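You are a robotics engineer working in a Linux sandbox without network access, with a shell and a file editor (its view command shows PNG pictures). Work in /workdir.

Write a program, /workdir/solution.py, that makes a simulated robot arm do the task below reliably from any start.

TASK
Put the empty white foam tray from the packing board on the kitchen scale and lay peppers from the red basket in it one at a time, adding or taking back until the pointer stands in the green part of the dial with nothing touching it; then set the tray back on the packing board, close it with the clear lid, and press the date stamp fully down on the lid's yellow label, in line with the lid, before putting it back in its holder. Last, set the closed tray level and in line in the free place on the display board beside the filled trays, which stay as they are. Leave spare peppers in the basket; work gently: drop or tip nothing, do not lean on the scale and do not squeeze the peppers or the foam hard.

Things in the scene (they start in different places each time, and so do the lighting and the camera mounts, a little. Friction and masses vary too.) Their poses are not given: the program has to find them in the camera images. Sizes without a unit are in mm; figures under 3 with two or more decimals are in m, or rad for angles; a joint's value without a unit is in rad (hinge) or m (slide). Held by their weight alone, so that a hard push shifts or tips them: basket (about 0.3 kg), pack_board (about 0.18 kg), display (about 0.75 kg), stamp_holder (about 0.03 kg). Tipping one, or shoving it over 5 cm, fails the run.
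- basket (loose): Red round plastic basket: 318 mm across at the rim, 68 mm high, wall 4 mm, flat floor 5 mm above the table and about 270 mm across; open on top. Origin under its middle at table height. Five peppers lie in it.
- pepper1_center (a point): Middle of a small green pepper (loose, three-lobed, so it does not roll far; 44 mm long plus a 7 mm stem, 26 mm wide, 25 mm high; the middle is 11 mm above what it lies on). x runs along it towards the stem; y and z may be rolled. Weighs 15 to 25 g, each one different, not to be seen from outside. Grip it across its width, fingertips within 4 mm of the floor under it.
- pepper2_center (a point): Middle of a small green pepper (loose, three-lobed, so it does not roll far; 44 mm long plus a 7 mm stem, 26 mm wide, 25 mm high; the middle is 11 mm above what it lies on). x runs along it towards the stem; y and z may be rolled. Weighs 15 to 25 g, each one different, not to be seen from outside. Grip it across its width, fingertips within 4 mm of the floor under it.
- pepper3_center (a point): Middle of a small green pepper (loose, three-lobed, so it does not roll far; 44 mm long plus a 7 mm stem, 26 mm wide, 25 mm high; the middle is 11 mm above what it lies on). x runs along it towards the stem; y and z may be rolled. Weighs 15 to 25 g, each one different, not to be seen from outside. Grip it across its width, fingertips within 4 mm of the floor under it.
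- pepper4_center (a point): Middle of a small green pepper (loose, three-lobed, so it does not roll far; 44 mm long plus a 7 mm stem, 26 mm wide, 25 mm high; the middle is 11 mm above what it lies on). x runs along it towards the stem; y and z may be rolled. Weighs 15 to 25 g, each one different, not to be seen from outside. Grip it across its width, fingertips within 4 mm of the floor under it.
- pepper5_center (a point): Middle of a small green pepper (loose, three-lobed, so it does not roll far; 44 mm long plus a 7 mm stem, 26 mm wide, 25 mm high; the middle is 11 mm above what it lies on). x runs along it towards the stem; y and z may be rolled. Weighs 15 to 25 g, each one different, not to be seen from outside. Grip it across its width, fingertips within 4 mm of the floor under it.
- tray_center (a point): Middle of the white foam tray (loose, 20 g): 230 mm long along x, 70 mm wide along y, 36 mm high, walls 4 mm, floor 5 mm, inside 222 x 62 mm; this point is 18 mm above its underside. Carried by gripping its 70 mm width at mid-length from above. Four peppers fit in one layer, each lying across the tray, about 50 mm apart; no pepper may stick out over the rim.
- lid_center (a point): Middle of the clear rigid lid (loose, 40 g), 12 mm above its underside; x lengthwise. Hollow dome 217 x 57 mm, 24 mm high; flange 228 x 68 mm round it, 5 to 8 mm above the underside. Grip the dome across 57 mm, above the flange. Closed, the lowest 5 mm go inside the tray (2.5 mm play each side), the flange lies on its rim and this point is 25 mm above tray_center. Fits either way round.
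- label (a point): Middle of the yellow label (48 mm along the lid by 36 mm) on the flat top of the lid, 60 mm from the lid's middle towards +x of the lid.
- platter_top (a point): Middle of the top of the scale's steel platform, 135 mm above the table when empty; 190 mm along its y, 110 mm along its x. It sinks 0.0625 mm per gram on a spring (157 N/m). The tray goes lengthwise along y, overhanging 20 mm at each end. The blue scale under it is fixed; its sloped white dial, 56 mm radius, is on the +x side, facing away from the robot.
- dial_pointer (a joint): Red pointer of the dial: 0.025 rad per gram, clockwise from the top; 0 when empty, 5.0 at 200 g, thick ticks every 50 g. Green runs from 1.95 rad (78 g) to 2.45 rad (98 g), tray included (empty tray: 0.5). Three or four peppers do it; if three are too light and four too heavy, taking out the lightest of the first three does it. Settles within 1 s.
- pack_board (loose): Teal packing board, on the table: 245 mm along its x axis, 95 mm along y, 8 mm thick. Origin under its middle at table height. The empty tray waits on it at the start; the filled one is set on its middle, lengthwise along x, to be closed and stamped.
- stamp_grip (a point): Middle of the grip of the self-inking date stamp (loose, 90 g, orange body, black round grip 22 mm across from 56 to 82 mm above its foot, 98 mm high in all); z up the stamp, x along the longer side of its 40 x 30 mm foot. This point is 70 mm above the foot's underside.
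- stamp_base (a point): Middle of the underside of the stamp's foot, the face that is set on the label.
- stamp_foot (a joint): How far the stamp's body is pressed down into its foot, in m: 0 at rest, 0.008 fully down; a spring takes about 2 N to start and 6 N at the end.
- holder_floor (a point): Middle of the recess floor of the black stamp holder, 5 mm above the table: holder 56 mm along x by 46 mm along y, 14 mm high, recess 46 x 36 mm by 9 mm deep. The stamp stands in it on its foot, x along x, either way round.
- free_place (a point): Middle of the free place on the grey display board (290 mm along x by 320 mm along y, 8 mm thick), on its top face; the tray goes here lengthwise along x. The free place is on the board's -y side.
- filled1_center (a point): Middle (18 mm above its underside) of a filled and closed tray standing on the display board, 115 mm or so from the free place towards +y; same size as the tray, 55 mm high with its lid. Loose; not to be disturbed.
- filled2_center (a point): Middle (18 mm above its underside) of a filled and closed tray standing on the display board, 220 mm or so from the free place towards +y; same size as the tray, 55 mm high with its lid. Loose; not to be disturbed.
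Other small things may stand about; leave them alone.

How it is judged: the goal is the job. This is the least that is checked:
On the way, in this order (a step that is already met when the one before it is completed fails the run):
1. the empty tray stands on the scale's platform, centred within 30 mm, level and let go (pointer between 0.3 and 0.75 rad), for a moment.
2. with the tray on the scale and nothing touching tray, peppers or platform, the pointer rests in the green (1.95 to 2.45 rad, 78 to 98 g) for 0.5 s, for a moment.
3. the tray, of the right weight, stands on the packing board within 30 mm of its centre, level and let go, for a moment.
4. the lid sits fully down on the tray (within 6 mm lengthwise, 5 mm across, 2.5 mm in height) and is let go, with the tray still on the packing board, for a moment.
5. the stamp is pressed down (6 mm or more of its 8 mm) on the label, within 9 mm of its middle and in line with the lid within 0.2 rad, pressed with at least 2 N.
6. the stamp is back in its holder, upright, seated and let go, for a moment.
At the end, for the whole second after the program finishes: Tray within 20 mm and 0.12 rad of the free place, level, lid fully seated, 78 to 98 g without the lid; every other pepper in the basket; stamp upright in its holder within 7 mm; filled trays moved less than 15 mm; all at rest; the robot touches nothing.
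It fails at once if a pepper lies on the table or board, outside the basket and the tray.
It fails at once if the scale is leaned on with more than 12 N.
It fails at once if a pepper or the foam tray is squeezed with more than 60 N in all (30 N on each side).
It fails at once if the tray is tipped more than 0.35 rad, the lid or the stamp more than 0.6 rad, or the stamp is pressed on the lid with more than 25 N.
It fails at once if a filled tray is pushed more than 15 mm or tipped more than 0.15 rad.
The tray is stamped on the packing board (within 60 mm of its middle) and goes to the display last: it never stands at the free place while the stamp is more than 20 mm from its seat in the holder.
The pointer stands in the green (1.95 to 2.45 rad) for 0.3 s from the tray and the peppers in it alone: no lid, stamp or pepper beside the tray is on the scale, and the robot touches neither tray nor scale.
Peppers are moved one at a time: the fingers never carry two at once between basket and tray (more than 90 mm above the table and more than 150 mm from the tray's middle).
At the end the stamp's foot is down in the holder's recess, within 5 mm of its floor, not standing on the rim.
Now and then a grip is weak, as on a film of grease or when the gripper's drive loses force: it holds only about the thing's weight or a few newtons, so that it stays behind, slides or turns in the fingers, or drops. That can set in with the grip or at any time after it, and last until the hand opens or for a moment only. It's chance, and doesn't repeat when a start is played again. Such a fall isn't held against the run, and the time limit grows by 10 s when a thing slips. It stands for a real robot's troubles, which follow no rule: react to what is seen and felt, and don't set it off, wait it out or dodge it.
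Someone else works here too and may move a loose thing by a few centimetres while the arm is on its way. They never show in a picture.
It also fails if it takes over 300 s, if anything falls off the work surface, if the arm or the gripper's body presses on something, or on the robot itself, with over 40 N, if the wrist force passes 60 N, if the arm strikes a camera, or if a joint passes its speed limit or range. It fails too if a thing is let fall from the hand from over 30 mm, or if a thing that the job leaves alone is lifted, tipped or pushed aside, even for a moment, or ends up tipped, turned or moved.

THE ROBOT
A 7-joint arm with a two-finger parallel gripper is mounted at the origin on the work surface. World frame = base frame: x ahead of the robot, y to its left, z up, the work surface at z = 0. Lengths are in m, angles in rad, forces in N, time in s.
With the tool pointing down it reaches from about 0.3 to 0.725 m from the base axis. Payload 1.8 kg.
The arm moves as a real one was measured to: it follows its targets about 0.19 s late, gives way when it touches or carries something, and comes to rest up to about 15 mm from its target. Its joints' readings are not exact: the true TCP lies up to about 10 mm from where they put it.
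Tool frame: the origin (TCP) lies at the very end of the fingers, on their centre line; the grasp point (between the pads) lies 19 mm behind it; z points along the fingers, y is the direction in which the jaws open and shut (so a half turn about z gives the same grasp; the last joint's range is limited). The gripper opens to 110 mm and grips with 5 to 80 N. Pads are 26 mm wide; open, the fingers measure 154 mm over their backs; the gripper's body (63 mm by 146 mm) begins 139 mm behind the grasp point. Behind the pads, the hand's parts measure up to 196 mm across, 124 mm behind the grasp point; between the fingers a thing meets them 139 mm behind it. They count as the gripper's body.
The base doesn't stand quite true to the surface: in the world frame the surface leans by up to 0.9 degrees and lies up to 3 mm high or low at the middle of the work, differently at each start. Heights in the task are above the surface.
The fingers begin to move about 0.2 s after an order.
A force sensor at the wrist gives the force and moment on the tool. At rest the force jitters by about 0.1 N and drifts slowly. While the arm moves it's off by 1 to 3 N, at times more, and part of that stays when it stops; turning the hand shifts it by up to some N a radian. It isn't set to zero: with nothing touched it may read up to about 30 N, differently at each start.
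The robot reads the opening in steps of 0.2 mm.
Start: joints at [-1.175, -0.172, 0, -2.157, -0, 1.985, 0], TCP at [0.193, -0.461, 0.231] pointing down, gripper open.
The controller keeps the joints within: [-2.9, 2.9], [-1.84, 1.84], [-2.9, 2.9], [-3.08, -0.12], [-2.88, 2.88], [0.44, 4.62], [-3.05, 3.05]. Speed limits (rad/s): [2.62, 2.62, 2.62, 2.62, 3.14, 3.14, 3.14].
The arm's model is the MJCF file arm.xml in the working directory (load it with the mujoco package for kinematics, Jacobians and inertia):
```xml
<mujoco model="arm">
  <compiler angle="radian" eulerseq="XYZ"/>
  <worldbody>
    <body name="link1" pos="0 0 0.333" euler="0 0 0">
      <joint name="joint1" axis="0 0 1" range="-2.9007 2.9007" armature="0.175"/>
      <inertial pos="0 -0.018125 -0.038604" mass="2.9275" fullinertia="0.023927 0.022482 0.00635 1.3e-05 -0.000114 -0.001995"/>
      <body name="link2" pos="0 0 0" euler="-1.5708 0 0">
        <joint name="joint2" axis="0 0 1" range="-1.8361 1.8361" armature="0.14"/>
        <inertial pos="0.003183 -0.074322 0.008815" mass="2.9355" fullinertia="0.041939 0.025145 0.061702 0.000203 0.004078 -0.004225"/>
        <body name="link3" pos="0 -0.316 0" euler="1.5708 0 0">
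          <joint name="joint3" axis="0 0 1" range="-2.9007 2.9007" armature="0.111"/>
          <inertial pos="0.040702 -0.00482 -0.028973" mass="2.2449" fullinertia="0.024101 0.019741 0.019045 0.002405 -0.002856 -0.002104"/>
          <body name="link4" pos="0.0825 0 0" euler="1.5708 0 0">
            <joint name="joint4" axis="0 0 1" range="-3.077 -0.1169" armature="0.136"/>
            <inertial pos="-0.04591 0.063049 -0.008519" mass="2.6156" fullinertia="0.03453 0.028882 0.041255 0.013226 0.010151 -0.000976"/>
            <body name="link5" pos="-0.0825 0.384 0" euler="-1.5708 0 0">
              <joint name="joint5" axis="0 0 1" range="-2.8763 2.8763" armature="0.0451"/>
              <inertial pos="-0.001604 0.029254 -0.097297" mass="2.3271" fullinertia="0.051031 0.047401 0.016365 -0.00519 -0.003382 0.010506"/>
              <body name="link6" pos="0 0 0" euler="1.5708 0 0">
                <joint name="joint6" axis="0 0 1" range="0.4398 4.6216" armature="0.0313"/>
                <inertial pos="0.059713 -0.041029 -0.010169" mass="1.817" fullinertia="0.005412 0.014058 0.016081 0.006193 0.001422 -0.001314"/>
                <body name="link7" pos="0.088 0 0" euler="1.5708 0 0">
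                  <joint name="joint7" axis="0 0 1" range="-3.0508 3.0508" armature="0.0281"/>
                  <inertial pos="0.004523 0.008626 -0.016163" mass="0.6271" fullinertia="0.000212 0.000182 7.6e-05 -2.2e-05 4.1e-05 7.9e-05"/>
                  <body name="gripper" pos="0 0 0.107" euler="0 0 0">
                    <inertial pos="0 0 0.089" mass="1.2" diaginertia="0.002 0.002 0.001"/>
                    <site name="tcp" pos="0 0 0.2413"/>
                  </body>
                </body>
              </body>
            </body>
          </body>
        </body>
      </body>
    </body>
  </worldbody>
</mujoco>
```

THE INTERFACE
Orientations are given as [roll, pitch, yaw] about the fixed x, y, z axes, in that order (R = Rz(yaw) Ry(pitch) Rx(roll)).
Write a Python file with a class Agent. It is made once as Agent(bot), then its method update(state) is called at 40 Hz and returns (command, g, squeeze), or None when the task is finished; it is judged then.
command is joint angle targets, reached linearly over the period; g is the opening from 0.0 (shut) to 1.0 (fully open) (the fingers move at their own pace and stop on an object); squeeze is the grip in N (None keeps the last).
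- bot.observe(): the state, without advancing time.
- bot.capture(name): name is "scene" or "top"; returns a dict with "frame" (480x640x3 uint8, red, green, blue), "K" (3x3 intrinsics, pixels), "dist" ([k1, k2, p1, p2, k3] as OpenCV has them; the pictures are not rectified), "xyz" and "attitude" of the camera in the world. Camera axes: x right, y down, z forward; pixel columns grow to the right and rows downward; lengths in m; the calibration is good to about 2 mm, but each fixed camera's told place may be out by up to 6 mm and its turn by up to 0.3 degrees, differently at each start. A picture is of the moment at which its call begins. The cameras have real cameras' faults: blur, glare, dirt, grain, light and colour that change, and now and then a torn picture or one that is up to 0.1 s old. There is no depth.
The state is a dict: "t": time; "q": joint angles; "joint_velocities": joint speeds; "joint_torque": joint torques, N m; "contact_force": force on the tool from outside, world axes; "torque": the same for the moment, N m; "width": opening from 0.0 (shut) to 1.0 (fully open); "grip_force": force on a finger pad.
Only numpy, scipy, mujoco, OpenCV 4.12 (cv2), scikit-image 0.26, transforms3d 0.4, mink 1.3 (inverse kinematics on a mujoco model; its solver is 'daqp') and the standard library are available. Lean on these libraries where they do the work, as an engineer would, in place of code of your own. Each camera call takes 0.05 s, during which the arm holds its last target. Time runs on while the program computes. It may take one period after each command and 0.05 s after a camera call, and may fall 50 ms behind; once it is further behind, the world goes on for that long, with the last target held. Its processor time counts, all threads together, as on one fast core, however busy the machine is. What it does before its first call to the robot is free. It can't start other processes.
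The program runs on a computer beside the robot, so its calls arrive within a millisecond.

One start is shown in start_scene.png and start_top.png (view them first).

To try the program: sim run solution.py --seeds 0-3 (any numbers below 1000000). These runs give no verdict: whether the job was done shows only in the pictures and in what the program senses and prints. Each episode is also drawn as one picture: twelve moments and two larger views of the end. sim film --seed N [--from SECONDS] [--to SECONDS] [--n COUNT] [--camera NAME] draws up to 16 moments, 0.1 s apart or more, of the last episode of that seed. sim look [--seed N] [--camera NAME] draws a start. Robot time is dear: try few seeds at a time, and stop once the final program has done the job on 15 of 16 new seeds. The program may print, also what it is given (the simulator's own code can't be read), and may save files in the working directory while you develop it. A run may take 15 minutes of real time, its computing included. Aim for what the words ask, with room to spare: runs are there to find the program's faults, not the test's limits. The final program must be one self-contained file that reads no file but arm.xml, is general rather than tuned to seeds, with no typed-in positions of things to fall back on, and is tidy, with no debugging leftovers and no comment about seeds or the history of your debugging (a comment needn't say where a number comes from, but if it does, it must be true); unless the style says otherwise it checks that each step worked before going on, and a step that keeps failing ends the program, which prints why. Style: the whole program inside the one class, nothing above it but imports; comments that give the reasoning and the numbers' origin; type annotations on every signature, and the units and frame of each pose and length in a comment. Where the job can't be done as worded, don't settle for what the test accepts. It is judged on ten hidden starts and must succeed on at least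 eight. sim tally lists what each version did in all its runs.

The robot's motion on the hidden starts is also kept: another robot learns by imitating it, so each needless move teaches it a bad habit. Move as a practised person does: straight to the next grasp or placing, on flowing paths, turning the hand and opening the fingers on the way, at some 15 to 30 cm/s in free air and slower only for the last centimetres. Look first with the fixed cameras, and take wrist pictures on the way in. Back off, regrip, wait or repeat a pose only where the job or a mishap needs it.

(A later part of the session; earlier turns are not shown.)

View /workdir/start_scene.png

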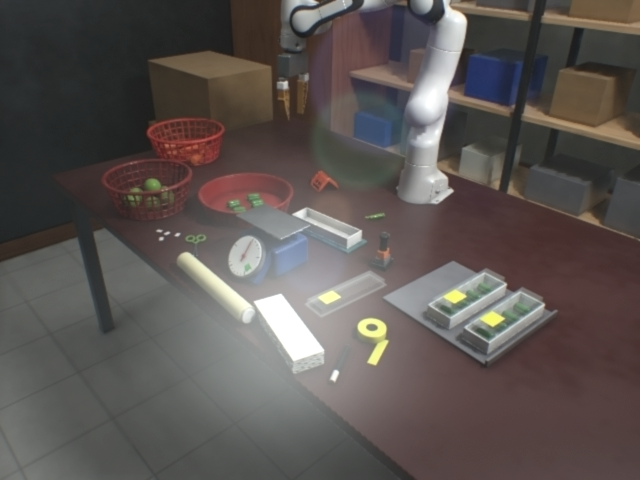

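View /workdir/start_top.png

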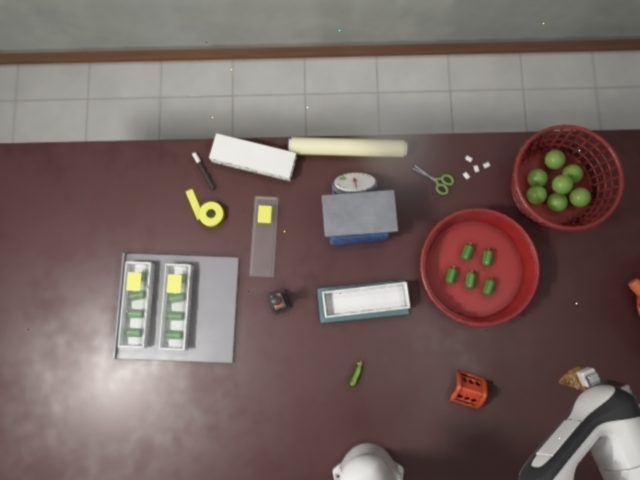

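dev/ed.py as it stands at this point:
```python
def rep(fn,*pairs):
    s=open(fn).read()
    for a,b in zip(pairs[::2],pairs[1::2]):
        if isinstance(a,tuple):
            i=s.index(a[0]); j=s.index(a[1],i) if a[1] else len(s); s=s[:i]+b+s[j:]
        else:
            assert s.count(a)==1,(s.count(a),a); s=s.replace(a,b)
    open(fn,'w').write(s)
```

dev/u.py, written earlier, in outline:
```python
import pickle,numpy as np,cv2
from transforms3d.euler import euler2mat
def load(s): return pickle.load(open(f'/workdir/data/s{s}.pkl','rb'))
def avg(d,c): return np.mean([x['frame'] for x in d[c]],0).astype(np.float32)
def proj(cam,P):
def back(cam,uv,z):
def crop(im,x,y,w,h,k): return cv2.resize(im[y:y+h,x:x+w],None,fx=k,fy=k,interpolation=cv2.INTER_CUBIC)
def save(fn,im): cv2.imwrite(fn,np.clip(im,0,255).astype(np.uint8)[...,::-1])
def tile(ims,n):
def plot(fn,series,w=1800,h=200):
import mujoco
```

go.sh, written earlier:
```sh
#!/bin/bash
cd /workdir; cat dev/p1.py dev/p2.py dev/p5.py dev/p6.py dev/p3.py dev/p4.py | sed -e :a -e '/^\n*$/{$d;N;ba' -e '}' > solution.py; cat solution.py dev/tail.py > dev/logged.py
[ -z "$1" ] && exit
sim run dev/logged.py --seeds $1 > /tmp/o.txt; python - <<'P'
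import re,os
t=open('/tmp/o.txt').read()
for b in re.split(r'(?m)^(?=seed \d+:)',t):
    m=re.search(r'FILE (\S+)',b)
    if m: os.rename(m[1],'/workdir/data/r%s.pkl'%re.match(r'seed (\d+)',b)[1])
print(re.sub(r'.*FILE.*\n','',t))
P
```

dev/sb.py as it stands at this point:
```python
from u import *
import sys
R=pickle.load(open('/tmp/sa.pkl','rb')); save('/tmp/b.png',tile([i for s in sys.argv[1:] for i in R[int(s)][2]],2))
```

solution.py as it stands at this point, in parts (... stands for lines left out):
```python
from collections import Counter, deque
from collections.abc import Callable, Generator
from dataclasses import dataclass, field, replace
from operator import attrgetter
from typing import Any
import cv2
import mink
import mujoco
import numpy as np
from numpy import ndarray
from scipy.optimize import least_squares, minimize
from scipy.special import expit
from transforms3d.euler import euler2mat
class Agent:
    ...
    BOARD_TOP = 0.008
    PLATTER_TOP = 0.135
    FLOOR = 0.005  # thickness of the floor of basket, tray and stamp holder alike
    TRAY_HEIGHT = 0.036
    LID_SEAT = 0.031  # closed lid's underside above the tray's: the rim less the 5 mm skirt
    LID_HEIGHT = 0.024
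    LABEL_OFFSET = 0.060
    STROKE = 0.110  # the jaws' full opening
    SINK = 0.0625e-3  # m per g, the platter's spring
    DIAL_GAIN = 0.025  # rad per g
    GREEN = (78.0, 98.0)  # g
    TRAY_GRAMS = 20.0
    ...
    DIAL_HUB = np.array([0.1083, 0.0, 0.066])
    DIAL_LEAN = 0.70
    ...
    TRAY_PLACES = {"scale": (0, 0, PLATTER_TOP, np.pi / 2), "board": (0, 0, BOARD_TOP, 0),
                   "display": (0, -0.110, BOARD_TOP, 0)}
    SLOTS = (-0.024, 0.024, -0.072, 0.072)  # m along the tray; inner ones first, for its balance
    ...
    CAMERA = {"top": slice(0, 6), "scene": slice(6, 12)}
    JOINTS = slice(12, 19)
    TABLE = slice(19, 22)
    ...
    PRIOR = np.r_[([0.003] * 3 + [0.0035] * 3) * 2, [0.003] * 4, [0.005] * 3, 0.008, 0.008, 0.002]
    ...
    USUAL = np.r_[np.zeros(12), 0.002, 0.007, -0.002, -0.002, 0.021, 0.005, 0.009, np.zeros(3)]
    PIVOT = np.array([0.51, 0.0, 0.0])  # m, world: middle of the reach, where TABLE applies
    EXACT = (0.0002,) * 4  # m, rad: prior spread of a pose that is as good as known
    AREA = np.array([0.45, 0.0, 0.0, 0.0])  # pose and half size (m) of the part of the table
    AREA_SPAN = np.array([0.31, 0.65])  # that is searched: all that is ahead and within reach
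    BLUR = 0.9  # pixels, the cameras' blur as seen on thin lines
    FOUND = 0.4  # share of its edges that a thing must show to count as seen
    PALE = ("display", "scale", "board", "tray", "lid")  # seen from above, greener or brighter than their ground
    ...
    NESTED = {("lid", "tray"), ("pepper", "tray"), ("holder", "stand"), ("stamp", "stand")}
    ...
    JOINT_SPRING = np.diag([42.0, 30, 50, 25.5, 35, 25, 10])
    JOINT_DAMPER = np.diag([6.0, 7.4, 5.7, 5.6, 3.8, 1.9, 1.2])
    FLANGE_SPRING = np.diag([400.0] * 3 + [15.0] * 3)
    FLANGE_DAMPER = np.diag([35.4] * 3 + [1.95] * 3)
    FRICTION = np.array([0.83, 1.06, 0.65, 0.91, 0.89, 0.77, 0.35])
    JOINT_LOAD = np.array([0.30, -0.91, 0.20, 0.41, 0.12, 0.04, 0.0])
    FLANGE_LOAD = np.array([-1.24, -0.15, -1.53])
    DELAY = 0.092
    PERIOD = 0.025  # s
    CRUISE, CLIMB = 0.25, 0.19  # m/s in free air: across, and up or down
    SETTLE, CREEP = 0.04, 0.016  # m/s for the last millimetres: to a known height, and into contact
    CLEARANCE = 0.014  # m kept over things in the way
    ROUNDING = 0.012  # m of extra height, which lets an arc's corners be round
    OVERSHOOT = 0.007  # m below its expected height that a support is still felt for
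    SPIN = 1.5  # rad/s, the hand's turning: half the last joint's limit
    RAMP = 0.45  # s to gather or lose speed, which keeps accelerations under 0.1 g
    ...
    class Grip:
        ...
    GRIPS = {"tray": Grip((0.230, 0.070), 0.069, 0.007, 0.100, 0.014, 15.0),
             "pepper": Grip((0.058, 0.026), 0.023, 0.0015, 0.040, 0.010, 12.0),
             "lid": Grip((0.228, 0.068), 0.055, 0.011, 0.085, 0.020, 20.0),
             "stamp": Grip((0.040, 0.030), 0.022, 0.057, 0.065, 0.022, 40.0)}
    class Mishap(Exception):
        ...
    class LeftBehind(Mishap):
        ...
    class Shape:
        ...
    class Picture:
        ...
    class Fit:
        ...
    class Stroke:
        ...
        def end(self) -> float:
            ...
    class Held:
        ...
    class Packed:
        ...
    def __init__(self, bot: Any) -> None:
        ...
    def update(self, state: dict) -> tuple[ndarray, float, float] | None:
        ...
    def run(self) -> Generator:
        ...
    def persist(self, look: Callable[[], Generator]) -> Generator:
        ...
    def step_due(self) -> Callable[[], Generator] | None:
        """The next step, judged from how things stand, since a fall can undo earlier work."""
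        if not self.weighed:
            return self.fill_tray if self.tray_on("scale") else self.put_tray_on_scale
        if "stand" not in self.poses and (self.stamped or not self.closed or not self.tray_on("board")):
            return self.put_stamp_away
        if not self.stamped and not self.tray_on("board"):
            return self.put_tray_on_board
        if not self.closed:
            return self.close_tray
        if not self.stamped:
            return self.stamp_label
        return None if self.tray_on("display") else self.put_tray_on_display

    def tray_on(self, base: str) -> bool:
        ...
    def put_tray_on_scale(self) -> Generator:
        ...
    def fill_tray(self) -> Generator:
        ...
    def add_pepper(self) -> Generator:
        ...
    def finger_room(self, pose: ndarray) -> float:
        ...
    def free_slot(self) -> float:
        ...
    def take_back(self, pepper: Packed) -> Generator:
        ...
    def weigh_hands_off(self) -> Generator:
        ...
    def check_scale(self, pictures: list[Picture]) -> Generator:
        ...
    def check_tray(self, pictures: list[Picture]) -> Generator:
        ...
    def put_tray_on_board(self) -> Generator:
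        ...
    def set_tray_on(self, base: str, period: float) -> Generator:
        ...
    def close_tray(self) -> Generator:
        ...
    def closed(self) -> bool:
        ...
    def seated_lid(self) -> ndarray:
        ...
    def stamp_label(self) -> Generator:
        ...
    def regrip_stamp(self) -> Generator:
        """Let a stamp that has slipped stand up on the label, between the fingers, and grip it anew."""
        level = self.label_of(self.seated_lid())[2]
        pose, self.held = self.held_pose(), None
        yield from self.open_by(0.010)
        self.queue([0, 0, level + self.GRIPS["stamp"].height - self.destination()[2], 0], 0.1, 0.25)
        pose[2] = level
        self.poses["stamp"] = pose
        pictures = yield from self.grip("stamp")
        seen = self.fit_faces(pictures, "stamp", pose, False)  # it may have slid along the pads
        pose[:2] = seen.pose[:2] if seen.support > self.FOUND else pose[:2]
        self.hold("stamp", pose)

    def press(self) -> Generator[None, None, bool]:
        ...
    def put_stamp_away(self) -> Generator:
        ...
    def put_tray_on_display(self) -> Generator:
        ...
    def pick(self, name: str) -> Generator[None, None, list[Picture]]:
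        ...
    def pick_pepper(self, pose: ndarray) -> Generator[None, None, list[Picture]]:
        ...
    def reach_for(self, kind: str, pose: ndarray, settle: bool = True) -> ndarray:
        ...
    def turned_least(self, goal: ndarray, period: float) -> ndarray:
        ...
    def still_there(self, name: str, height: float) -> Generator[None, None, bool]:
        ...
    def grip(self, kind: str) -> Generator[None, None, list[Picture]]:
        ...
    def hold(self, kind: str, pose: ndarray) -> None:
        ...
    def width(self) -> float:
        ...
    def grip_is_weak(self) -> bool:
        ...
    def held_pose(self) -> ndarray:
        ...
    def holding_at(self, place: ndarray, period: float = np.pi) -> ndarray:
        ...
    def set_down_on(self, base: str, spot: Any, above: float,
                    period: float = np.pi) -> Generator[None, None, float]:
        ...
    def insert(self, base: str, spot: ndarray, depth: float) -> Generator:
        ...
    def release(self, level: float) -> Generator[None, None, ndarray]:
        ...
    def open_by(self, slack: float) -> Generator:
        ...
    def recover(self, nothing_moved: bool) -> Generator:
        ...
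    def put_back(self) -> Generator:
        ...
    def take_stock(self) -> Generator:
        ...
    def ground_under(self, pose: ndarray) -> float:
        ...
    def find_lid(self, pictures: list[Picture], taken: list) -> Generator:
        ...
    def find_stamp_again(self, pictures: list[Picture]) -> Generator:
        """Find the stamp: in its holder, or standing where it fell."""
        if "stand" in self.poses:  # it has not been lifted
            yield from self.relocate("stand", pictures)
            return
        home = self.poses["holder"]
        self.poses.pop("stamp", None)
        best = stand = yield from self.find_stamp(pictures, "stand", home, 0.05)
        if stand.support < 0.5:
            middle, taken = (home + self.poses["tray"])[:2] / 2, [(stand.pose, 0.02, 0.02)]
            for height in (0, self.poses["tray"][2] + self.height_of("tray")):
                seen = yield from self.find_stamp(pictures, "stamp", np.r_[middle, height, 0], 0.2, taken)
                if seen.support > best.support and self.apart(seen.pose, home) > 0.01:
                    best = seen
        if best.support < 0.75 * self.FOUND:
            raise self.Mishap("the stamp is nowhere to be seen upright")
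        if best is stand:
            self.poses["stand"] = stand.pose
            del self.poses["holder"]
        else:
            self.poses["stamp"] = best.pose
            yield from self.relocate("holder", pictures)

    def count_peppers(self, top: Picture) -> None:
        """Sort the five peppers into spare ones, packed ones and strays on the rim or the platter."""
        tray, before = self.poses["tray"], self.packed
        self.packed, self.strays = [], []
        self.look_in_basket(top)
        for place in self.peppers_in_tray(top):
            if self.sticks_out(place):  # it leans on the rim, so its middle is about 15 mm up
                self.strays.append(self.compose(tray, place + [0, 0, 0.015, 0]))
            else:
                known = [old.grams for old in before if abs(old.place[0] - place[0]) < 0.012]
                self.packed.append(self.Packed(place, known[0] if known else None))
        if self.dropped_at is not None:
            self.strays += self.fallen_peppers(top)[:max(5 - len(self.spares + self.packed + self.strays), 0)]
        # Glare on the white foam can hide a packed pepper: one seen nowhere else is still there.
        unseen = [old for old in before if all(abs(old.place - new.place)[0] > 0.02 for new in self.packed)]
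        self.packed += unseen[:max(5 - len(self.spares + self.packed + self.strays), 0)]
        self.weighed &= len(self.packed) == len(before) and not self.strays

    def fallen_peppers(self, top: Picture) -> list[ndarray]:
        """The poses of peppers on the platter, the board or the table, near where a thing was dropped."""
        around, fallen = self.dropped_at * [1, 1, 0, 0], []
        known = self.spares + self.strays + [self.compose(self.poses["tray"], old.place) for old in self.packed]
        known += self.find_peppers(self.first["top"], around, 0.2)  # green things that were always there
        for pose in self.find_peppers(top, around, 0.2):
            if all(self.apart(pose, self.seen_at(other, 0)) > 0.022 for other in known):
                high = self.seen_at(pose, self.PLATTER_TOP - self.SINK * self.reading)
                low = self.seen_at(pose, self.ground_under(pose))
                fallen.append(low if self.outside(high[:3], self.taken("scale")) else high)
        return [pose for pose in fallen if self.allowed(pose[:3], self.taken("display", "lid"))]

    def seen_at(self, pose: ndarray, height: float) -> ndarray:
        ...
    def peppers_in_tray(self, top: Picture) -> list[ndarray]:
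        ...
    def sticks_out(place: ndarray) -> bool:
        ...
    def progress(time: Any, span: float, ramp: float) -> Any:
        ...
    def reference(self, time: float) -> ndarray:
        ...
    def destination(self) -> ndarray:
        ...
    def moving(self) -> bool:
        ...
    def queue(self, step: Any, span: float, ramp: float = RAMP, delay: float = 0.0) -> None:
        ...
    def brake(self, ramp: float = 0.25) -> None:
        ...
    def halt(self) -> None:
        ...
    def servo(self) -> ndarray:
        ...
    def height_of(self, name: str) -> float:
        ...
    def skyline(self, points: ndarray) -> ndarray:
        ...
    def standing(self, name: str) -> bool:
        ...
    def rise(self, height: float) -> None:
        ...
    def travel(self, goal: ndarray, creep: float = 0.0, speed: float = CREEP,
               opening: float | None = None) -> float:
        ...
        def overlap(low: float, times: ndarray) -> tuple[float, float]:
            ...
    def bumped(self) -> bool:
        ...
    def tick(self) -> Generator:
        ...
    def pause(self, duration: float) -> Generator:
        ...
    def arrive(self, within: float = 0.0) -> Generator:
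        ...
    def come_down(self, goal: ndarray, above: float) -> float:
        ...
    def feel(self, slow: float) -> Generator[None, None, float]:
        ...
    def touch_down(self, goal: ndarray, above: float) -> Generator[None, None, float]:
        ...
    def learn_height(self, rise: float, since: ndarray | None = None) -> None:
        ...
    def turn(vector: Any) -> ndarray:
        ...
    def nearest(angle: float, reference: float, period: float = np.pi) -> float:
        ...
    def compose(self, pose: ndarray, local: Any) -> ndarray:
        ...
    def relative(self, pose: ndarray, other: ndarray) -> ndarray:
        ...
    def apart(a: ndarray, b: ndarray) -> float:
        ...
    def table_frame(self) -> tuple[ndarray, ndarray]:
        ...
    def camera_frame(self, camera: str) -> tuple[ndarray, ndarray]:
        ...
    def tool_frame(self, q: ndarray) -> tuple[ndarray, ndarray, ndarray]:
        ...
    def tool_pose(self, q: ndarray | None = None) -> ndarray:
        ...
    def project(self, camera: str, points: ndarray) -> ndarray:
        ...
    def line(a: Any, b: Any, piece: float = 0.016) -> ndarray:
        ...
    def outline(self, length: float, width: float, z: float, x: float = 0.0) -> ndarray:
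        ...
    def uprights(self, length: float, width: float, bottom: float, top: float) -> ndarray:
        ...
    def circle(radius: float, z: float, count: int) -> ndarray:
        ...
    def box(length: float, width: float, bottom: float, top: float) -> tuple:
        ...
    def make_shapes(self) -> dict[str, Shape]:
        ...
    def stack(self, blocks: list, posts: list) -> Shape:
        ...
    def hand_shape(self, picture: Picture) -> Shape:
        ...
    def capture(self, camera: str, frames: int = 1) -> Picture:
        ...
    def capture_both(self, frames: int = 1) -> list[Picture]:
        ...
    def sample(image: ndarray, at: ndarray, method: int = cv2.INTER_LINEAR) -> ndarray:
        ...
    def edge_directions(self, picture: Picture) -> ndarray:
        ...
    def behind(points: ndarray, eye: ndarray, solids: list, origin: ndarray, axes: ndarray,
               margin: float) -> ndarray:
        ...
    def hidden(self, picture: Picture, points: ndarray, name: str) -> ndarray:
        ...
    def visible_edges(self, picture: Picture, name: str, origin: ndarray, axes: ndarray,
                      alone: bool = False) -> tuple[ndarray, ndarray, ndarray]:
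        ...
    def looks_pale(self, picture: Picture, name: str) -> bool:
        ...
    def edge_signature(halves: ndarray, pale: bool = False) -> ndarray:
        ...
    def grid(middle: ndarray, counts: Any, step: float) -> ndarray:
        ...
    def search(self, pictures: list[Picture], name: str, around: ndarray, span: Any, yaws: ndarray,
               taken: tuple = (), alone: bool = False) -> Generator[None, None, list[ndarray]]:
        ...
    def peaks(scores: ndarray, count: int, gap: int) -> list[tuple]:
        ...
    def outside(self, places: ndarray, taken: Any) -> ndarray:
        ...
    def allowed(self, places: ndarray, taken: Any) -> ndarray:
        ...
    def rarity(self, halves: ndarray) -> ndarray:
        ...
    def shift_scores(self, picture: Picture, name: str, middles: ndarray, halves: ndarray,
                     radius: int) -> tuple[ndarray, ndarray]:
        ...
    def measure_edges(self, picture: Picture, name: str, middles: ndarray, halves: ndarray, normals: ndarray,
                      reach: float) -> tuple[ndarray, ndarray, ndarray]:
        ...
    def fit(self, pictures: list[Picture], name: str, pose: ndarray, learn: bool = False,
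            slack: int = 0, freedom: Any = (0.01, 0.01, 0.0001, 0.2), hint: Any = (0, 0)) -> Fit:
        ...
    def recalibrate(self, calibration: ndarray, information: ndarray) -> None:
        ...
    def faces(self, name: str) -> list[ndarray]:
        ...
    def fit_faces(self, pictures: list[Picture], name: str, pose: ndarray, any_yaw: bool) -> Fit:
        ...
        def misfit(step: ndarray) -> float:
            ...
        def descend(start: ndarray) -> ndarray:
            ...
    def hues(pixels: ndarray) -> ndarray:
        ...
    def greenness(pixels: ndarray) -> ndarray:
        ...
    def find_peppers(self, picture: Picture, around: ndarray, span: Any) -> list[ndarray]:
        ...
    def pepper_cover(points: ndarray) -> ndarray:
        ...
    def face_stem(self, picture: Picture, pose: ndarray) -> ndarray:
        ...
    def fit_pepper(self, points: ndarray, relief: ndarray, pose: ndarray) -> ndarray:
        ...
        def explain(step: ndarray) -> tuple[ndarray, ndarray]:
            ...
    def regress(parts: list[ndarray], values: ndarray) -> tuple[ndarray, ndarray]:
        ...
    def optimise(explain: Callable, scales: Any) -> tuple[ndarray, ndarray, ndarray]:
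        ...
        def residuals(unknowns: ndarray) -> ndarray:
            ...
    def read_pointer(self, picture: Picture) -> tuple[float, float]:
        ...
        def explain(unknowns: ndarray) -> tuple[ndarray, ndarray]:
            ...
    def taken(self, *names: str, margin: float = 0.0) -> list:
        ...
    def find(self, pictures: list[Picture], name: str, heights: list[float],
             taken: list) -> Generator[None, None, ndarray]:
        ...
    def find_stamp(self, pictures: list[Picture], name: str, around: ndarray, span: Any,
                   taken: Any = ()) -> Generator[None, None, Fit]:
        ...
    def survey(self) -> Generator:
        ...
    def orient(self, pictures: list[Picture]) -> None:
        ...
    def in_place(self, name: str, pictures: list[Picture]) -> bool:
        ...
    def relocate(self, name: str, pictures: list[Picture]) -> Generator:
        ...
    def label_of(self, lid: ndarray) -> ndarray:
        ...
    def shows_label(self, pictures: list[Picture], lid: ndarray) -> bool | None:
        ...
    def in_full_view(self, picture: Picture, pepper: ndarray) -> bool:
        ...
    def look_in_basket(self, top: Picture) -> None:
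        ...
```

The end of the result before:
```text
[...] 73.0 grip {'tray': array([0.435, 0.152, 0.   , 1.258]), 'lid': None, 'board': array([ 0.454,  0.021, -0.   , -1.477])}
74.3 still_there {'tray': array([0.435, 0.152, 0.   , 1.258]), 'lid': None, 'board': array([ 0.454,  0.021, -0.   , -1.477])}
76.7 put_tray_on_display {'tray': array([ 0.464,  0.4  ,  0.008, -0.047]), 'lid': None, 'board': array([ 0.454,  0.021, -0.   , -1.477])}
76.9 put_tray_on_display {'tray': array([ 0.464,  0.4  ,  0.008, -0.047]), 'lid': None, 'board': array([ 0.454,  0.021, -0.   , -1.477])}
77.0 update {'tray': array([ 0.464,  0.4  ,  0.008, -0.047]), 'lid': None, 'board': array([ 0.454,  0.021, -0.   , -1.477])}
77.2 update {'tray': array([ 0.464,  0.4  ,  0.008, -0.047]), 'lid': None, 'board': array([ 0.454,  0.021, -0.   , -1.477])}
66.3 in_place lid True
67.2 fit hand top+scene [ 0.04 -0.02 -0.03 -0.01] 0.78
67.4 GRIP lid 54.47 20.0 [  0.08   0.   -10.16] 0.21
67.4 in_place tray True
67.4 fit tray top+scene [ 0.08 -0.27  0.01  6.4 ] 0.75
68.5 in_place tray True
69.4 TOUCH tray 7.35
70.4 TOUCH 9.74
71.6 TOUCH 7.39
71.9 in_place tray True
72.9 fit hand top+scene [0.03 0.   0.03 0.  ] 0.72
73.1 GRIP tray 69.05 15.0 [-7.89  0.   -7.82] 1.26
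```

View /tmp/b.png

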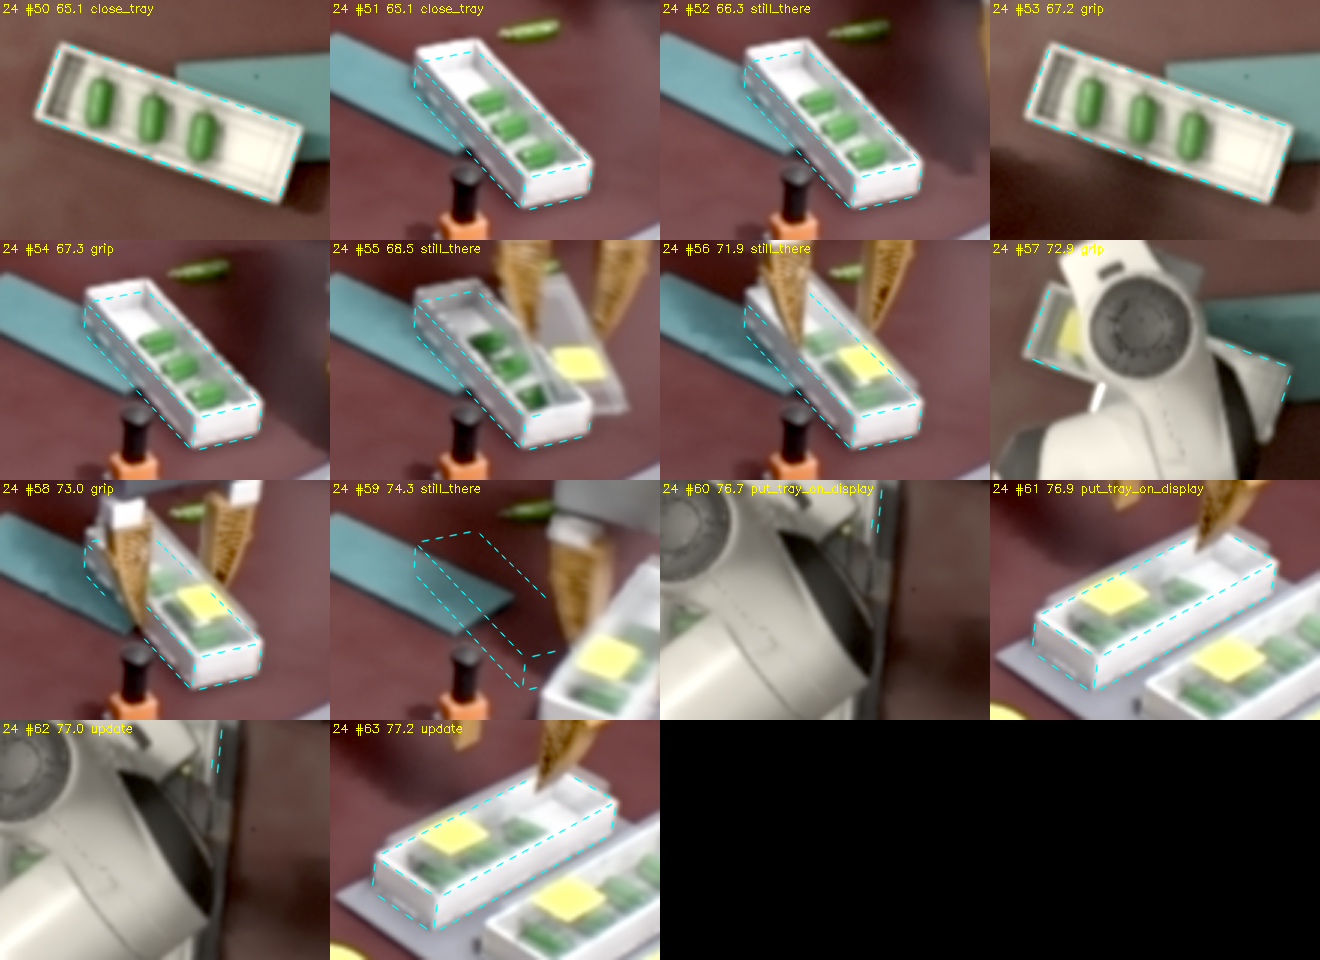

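```bash
cd /workdir/dev && export OMP_NUM_THREADS=1 && cat > /tmp/e.py <<'E'
import sys; sys.path.insert(0,'.')
from ed import rep
rep('p5.py','if not self.stamped and not self.tray_on("board"):','if not (self.stamped and self.closed) and not self.tray_on("board"):',
('        pictures = yield from self.grip("stamp")','        self.hold("stamp", pose)'),'        yield from self.grip("stamp")\n',
('        best = stand = yield','    def count_peppers'),'''        stand = yield from self.find_stamp(pictures, "stand", home, 0.05)
        if stand.support > 0.75 * self.FOUND:
            self.poses["stand"] = stand.pose
            del self.poses["holder"]
            return
        middle = (home + self.poses["tray"])[:2] / 2
        for height in (self.poses["tray"][2] + self.height_of("tray"), 0):
            seen = yield from self.find_stamp(pictures, "stamp", np.r_[middle, height, 0], 0.2)
            if seen.support > self.FOUND:
                self.poses["stamp"] = seen.pose
                return
        raise self.Mishap("the stamp is nowhere to be seen upright")

''',
('        if self.dropped_at is not None:','        self.weighed &='),'''        unseen = [old for old in before if all(abs(old.place - new.place)[0] > 0.02 for new in self.packed)]
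        hidden = [old for old in unseen if not self.in_full_view(top, self.compose(tray, old.place))]
        self.packed += hidden
        if self.dropped_at is not None:
            self.strays += self.fallen_peppers(top)[:self.missing()]
        # Glare on the white foam can hide a packed pepper too: one seen nowhere else is still there.
        self.packed += [old for old in unseen if old not in hidden][:self.missing()]
''',
'''    def fallen_peppers(''','''    def missing(self) -> int:
        """How many of the five peppers are not accounted for."""
        return max(5 - len(self.spares + self.packed + self.strays), 0)

    def fallen_peppers(''','and strays on the rim or the platter.','and strays that lie anywhere else.')
E
python /tmp/e.py; ./go.sh; python - <<'E'
from u import *
R=pickle.load(open('/tmp/sa.pkl','rb')); print(np.sort([(r[3][0]['stand'][3]+np.pi/2)%np.pi-np.pi/2 for r in R]))
E
awk 'length>120{print FNR": "length}' ../solution.py; wc -l ../solution.py; sed -n 160,560p ../solution.py
```

```text
unused {'Grip', 'CREEP'}
[-0.589 -0.577 -0.575 -0.566 -0.55  -0.544 -0.52  -0.497 -0.448 -0.426 -0.415 -0.41  -0.389 -0.374 -0.367 -0.254 -0.248 -0.211 -0.191 -0.165 -0.145 -0.143 -0.028 -0.019
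 -0.012 -0.012 -0.006  0.019  0.033  0.059  0.115  0.148  0.178  0.184  0.234  0.254  0.274  0.295  0.297  0.305  0.321  0.335  0.341  0.356  0.376  0.377  0.381  0.391
  0.394  0.436  0.444  0.47   0.509  0.553  0.565  0.567]
760: 123
1576: 123
1795: 122
1864: 122
1999 ../solution.py
            """When (s) it is over."""
            return self.start + self.span + self.ramp

    @dataclass
    class Held:
        """The thing between the fingers."""

        kind: str
        offset: ndarray  # its pose in the upright frame at the tool
        width: float  # m, the jaws' opening on it
        q: ndarray  # rad, the joint readings when it was gripped
        level: float  # m, the height of what it then lay on
        refuge: ndarray  # the tool pose at which to put it down after a mishap
        slipped: bool = False  # whether the grip has been felt to weaken

    @dataclass(eq=False)
    class Packed:
        """A pepper in the tray."""

        place: ndarray  # its pose in the tray's frame
        grams: float | None = None  # None until the dial has shown it

    def __init__(self, bot: Any) -> None:
        self.bot = bot
        self.model = mujoco.MjModel.from_xml_path("arm.xml")
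        self.data = mujoco.MjData(self.model)
        self.configuration = mink.Configuration(self.model)
        self.reach_task = mink.FrameTask("tcp", "site", position_cost=1.0, orientation_cost=0.5)
        # The spare degree of freedom goes to keeping joint 3 at zero: elbow straight up.
        self.elbow_task = mink.PostureTask(self.model, cost=np.eye(7)[2])
        self.elbow_task.set_target(np.zeros(7))
        self.limits = [mink.ConfigurationLimit(self.model, min_distance_from_limits=0.08)]
        self.shapes = self.make_shapes()

        self.calibration = self.USUAL.copy()
        self.information = np.diag(self.PRIOR ** -2.0)  # inverse of the calibration's covariance
        self.cameras: dict[str, tuple] = {}  # told position (m), axes (world frame) and intrinsics
        self.first: dict[str, Agent.Picture] = {}  # each camera's first picture
        self.poses: dict[str, ndarray] = {}  # where things stand, or stood before they were gripped
        self.lid_home = np.zeros(4)  # the lid's first pose
        self.lid_on_tray = np.zeros(4)  # its pose in the tray's frame, once it is seated
        self.spares: list[ndarray] = []  # poses of the peppers in the basket
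        self.strays: list[ndarray] = []  # poses of peppers that have fallen elsewhere
        self.dropped_at: ndarray | None = None  # the tool pose at which a thing last fell
        self.packed: list[Agent.Packed] = []
        self.reading = self.TRAY_GRAMS  # g, the tray's weight as last read
        self.weighed = self.stamped = self.floor_felt = self.lid_doubted = False
        self.held: Agent.Held | None = None
        self.opening, self.squeeze = self.STROKE, 15.0  # m, N
        self.last_opening = self.STROKE  # m, the opening last come down with
        self.next_opening: tuple[float, float] | None = None  # when (s) to go to which opening (m)

        self.state = bot.observe()
        self.configuration.update(self.state["q"] + self.calibration[self.JOINTS])
        self.clock = 0.0  # s, the strokes' time, which the arm follows DELAY late
        self.origin = self.tool_pose()  # the pose to which the strokes add up
        self.strokes: list[Agent.Stroke] = []
        self.path: deque = deque(maxlen=12)  # the latest times, joint angles and speeds asked for
        self.ease = np.zeros(7)  # rad, a fading offset that starts each path where the arm really is
        self.trim = np.zeros(7)  # rad, integrated tracking error
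        self.forces: deque = deque(maxlen=24)  # recent wrist force readings (N, world axes)
        self.unloaded = 0.0  # N, the upward reading just before the last touch
        self.job = self.run()

    def update(self, state: dict) -> tuple[ndarray, float, float] | None:
        """Advance the job by one period and return the command, or None when it is over."""
        before, self.state = self.state["t"], state
        self.forces.append(state["contact_force"])
        try:
            next(self.job)
        except StopIteration:
            return None
        except self.Mishap as mishap:
            print(f"Giving up: {mishap}.")
            return None
        self.state = self.bot.observe()  # looking takes time
        # After a long think the strokes go on where they were, instead of jumping ahead.
        self.clock += np.clip(self.state["t"] - before, self.PERIOD, 3 * self.PERIOD)
        if self.next_opening and self.clock >= self.next_opening[0]:
            self.opening, self.next_opening = self.next_opening[1], None
        return self.servo(), self.opening / self.STROKE, self.squeeze

    # ------------------------------------------------------------------ the job

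    def run(self) -> Generator:
        """Do whichever step is due, again after a mishap, but not for ever."""
        yield from self.persist(self.survey)
        tries: Counter = Counter()
        trouble = "its result does not last"
        while step := self.step_due():
            tries[step] += 1
            if tries[step] > 6:
                raise self.Mishap(f"{step.__name__} keeps failing: {trouble}")
            try:
                yield from step()
            except self.Mishap as mishap:
                trouble = str(mishap)
                print(f"{self.state['t']:.1f} s, {step.__name__}: {trouble}.")
                yield from self.recover(isinstance(mishap, self.LeftBehind))
        print(f"Done: {len(self.packed)} peppers, {self.reading:.1f} g with the tray.")

    def persist(self, look: Callable[[], Generator]) -> Generator:
        """Look up to four times, since glare passes and fallen things take time to settle."""
        for _ in range(3):
            try:
                return (yield from look())
            except self.Mishap:
                yield from self.pause(0.7)
        yield from look()

    def step_due(self) -> Callable[[], Generator] | None:
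        """The next step, judged from how things stand, since a fall can undo earlier work."""
        if not self.weighed:
            return self.fill_tray if self.tray_on("scale") else self.put_tray_on_scale
        if "stand" not in self.poses and (self.stamped or not self.closed or not self.tray_on("board")):
            return self.put_stamp_away
        if not (self.stamped and self.closed) and not self.tray_on("board"):
            return self.put_tray_on_board
        if not self.closed:
            return self.close_tray
        if not self.stamped:
            return self.stamp_label
        return None if self.tray_on("display") else self.put_tray_on_display

    def tray_on(self, base: str) -> bool:
        """Whether the tray stands in its place on the scale, the board or the display."""
        x, y, z, yaw = self.relative(self.compose(self.poses[base], self.TRAY_PLACES[base]), self.poses["tray"])
        distance, angle = (0.010, 0.06) if base == "display" else (0.020, 0.25)  # m, rad
        return np.hypot(x, y) < distance and abs(z) < 0.02 and abs(self.nearest(yaw, 0)) < angle

    def put_tray_on_scale(self) -> Generator:
        """Set the tray on the platter; the next look at the dial checks it."""
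        yield from self.pick("tray")
        # The platter's spring is far too soft to feel, so it is met by height alone.
        place = self.compose(self.poses["scale"], self.TRAY_PLACES["scale"])
        place[2] -= self.SINK * self.reading
        self.travel(self.holding_at(place), 0.003, self.SETTLE)
        yield from self.arrive()
        self.poses["tray"] = yield from self.release(place[2])

    def fill_tray(self) -> Generator:
        """Add or take back peppers until the pointer rests in the green."""
        low, high = self.GREEN
        margin = 0.9  # g inside the green: about three times a reading's error
        for _ in range(12):
            unweighed = sum(pepper.grams is None for pepper in self.packed)
            # Waiting for the dial is pointless while even a 25 g pepper would leave it short.
            if self.strays or self.reading + 25 * unweighed < low:
                yield from self.add_pepper()
                continue
            if unweighed:
                yield from self.weigh_hands_off()
            lightest = min(self.packed, key=attrgetter("grams"))
            room_without = self.reading - lightest.grams - low
            if self.reading < low + margin and len(self.packed) < 4:
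                yield from self.add_pepper()
            elif high - self.reading < min(margin, max(room_without, 0)):
                yield from self.take_back(lightest)
                margin /= 3  # there may be no better choice than this one
            else:
                self.weighed = True
                return
        raise self.Mishap("no choice of peppers brings the pointer into the green")

    def add_pepper(self) -> Generator:
        """Lay one more pepper across the tray: a fallen one if there is one, else a spare."""
        if self.strays:
            yield from self.pick_pepper(self.strays[0])
        else:
            self.look_in_basket(self.capture("top"))
            if not self.spares:
                raise self.Mishap("no pepper is to be seen in the basket")
            pictures = yield from self.pick_pepper(max(self.spares, key=self.finger_room))
            # With the hand in the basket, both cameras see the scale at rest, and the bare board.
            yield from self.check_scale(pictures)
            if len(self.packed) == 1:
                yield from self.relocate("board", pictures)
        tray = self.poses["tray"]
        place = self.compose(tray, [self.free_slot(), 0, self.FLOOR - 0.001, np.pi / 2])  # it sinks 1 mm
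        place[3] = self.nearest(place[3], self.held_pose()[3])
        place = self.compose(place, [-0.003, 0, 0, 0])  # back by about half the stem
        source = self.held_pose()
        self.travel(self.holding_at(place, 2 * np.pi), 0.004, self.SETTLE)
        yield from self.arrive()
        place = yield from self.release(tray[2] + self.FLOOR)
        self.packed.append(self.Packed(self.relative(tray, place)))
        self.spares = [pose for pose in self.spares if self.apart(pose, source) > 0.015]
        del self.strays[:1]

    def finger_room(self, pose: ndarray) -> float:
        """How far (m) the fingers stay from other peppers' axes and the wall when gripping a spare."""
        fingers = [self.compose(pose, [x, y, 0, 0]) for x in (-0.013, 0.013) for y in (-0.028, 0.028)]
        others = [self.compose(other, [x, 0, 0, 0])
                  for other in self.spares if other is not pose for x in (-0.012, 0, 0.012)]
        return min([self.apart(finger, other) for finger in fingers for other in others]
                   + [0.14 - self.apart(finger, self.poses["basket"]) for finger in fingers])

    def free_slot(self) -> float:
        """Where (m along the tray) the next pepper goes."""
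        slots = np.r_[self.SLOTS, np.arange(-0.076, 0.077, 0.004)]
        gaps = np.full(len(slots), 0.016)  # m beside the pepper: all that a finger needs
        for x, _, _, yaw in (pepper.place for pepper in self.packed):
            gaps = np.minimum(gaps, abs(slots - x) - 0.026 - 0.014 * abs(np.cos(yaw)))
        if gaps.max() < 0.004:
            raise self.Mishap("the tray has no room for the pepper")
        return slots[gaps.argmax()]

    def take_back(self, pepper: Packed) -> Generator:
        """Return a pepper from the tray to a free spot in the basket."""
        pose = self.compose(self.poses["tray"], pepper.place)
        top, _ = yield from self.pick_pepper(pose)
        self.look_in_basket(top)
        rings = [self.circle(radius, self.FLOOR, 16)[:, 0] for radius in (0.03, 0.06, 0.08)]
        spots = self.poses["basket"][:3] + np.vstack(rings)
        # 60 mm from the others is room enough; of such spots the nearest wins.
        merits = [min([0.06] + [self.apart(spot, other) for other in self.spares])
                  - 0.01 * self.apart(spot, pose) for spot in spots]
        yield from self.touch_down(self.holding_at(np.r_[spots[np.argmax(merits)], pose[3]]), 0.005)
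        self.packed.remove(pepper)
        self.spares.append((yield from self.release(self.FLOOR)))
        yield from self.check_scale([self.capture("top"), self.capture("scene", 3)])

    def weigh_hands_off(self) -> Generator:
        """Take the hand out of the tray and read the dial once it has settled."""
        clear = self.destination()
        clear[2] = self.poses["tray"][2] + self.TRAY_HEIGHT + self.CLEARANCE + self.ROUNDING
        self.travel(clear)
        yield from self.pause(0.9)  # the rest of the dial's second: the fingers took 0.1 s to open
        pictures = [self.capture("scene", 4)]
        if self.read_pointer(pictures[0])[1] > 0.8:  # glare: let the top camera see the dial too
            way = (self.poses["basket"] - self.poses["scale"])[:2]
            clear[:2] = self.poses["scale"][:2] + 0.2 * way / np.linalg.norm(way)
            self.travel(clear)
            yield from self.arrive()
            pictures = self.capture_both(4)
        yield from self.check_scale(pictures)

    def check_scale(self, pictures: list[Picture]) -> Generator:
        """Read the dial, check it against what should be on the scale, and note new weights."""
        grams, errors = np.array([self.read_pointer(picture) for picture in pictures]).T
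        if errors.min() > 2:  # glare comes and goes, and a single frame may be torn
            grams, errors = np.array([self.read_pointer(picture) for picture in self.capture_both(4)]).T
        if errors.min() > 2:
            raise self.Mishap("the dial cannot be read")
        agree = abs(grams - grams[errors.argmin()]) < 4
        reading = float(np.average(grams, weights=agree * errors ** -2))
        new = [pepper for pepper in self.packed if pepper.grams is None]
        added = reading - self.TRAY_GRAMS - sum(pepper.grams or 0 for pepper in self.packed)
        if not 15 * len(new) - 6 < added < 25 * len(new) + 6:  # a pepper weighs 15 to 25 g
            for pepper in self.packed:
                pepper.grams = None
            raise self.Mishap(f"the dial shows {reading:.0f} g for the tray and {len(self.packed)} peppers")
        for pepper in new:
            pepper.grams = added / len(new)
        self.reading = reading
        self.poses["tray"][2] = self.PLATTER_TOP - self.SINK * reading
        if len(pictures) > 1:
            yield from self.check_tray(pictures)

    def check_tray(self, pictures: list[Picture]) -> Generator:
        """Check that the tray stands where it was left, and refine its place lengthwise.

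        Across, and in yaw, the jaws set it more exactly than the cameras can see.
        """
        tray = self.poses["tray"]
        if not self.in_place("tray", pictures):
            yield from self.relocate("tray", pictures)
            if self.apart(self.poses["tray"], tray) > 0.010:
                raise self.Mishap("the tray is not where it was left")
        elif not self.closed and self.apart(self.poses["lid"], tray) > 0.05:  # a lid's edges would mislead
            seen = self.fit(pictures, "tray", tray)
            if seen.support > self.FOUND:
                along = self.relative(tray, seen.pose)[0]
                self.poses["tray"] = self.compose(tray, [0.7 * along, 0, 0, 0])  # the old value still counts

    def put_tray_on_board(self) -> Generator:
        """Set the filled tray on the middle of the packing board."""
        yield from self.pick("tray")
        yield from self.set_tray_on("board", np.pi)

    def set_tray_on(self, base: str, period: float) -> Generator:
        """Set the held tray in its place on a board, give or take `period` (rad), and let go."""
        height = yield from self.set_down_on(base, self.TRAY_PLACES[base], 0.007, period)
        doubtful = self.held.slipped or abs(height) > 0.005
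        self.poses["tray"] = yield from self.release(self.BOARD_TOP)
        if doubtful:
            self.rise(0.095)
            yield from self.arrive()
            yield from self.relocate("tray", self.capture_both(3))

    def close_tray(self) -> Generator:
        """Seat the lid, its label at the end nearer the stamp."""
        pictures = self.capture_both()
        if not self.in_place("lid", pictures[:1]):
            yield from self.relocate("lid", pictures)
        pictures = yield from self.pick("lid")
        self.held.refuge = self.holding_at(self.lid_home)
        yield from self.check_tray(pictures)
        if any(self.sticks_out(place) for place in self.peppers_in_tray(pictures[0])):
            raise self.Mishap("a pepper lies on the tray's rim")
        turn = np.pi * (self.relative(self.poses["tray"], self.poses["stand"])[0] < 0)
        if self.apart(self.poses["lid"], self.poses["tray"]) < 0.05:  # it only needs setting straight
            turn = self.nearest(0, (self.poses["lid"] - self.poses["tray"])[3])
        yield from self.insert("tray", np.array([0, 0, self.LID_SEAT, turn]), 0.005)
        lid = yield from self.release(self.poses["tray"][2] + self.LID_SEAT)
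        self.lid_on_tray = self.relative(self.poses["tray"], lid)
        del self.poses["lid"]  # from now on it is a part of the tray

    @property
    def closed(self) -> bool:
        """Whether the lid is seated on the tray."""
        return "lid" not in self.poses

    def seated_lid(self) -> ndarray:
        """The lid's pose on the closed tray."""
        return self.compose(self.poses["tray"], self.lid_on_tray)

    def stamp_label(self) -> Generator:
        """Press the stamp on the label, in line with the lid."""
        if not self.held:
            pictures = yield from self.pick("stand" if "stand" in self.poses else "stamp")
            if "stand" in self.poses:
                self.poses["holder"] = self.poses.pop("stand")
                if self.shows_label(pictures, self.seated_lid()) is False:
                    raise self.Mishap("the lid is not where it was left")
        height = yield from self.set_down_on("tray", self.label_of(self.lid_on_tray), 0.007)
        if height > 0.002 and not self.held.slipped and not self.lid_doubted:  # a second opinion on the lid
            self.lid_doubted = True
            self.poses["lid"] = self.seated_lid() + [0, 0, 0.0025, 0]
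            raise self.LeftBehind(f"the label stands {1000 * height:.0f} mm too high")
        if self.held.slipped or self.grip_is_weak():
            yield from self.regrip_stamp()
        if not (yield from self.press()):
            yield from self.regrip_stamp()
            if not (yield from self.press()):
                raise self.Mishap("the stamp does not go fully down")
        self.stamped = True

    def regrip_stamp(self) -> Generator:
        """Let a stamp that has slipped stand up on the label, between the fingers, and grip it anew."""
        level = self.label_of(self.seated_lid())[2]
        pose, self.held = self.held_pose(), None
        yield from self.open_by(0.010)
        self.queue([0, 0, level + self.GRIPS["stamp"].height - self.destination()[2], 0], 0.1, 0.25)
        pose[2] = level
        self.poses["stamp"] = pose
        yield from self.grip("stamp")
        self.hold("stamp", pose)

    def press(self) -> Generator[None, None, bool]:
        """Press the held stamp, which stands on the label; returns whether it reached its stop."""
        start, trim, force = self.tool_pose()[2], self.trim, 0.0
        self.queue([0, 0, -0.026, 0], 1.2, 0.15)  # its 8 mm, and what the soft arm gives way
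        while self.moving() and force < 10 and not self.grip_is_weak():  # N: past the spring's 6, far from 25
            yield
            force = min(self.forces[-1][2], self.forces[-2][2]) - self.unloaded
        self.brake(0.05)
        for _ in range(8):  # 0.2 s for the ink
            yield
        self.trim = trim
        if force > 8 and start - self.tool_pose()[2] > 0.006:
            return True
        self.halt()
        return False

    def put_stamp_away(self) -> Generator:
        """Stand the stamp in its holder."""
        if not self.held:
            yield from self.pick("stamp")
        yield from self.insert("holder", np.array([0, 0, self.FLOOR, 0]), 0.009)
        self.poses["stand"] = yield from self.release(0.0)
        self.poses.pop("stamp", None)
        del self.poses["holder"]

    def put_tray_on_display(self) -> Generator:
        """Set the closed tray in the free place, lift the hand clear and check the result."""
        yield from self.pick("tray")
        # The filled trays have their labels towards the display's +x; match them if it is as quick.
        self.held.offset[3] += self.nearest(0, self.lid_on_tray[3])
        self.lid_on_tray = np.array([0, 0, self.LID_SEAT, 0])
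        matching = self.holding_at(self.compose(self.poses["display"], self.TRAY_PLACES["display"]), 2 * np.pi)
        yield from self.set_tray_on("display", np.pi * (2 if abs(matching - self.tool_pose())[3] < 2 else 1))
        self.rise(0.11)
        yield from self.arrive()
        pictures = self.capture_both(3)
        yield from self.check_tray(pictures)
        if self.shows_label(pictures, self.seated_lid()) is False:
            raise self.Mishap("the lid is not where it was left")

    # ------------------------------------------------------------------ picking and placing

    def pick(self, name: str) -> Generator[None, None, list[Picture]]:
        """Grip the tray, the lid or the stamp; returns pictures taken with the hand at rest."""
        kind = "stamp" if name == "stand" else name
        inset = np.array([0, 0, self.FLOOR * (name == "stand"), 0])  # from the holder to the stamp
        # A part-filled tray is held towards its heavy end, but with the pads still on its middle.
        moment = sum(pepper.place[0] * (pepper.grams or 20) for pepper in self.packed) * (name == "tray")
        balance = np.clip(moment / (self.reading + 40 * self.closed), -0.012, 0.012)
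        self.reach_for(kind, self.compose(self.poses[name], inset + [balance, 0, 0, 0]))
        if not (yield from self.still_there(name, self.height_of(name) - self.GRIPS[kind].height)):
            self.reach_for(kind, self.compose(self.poses[name], inset + [balance, 0, 0, 0]))
```

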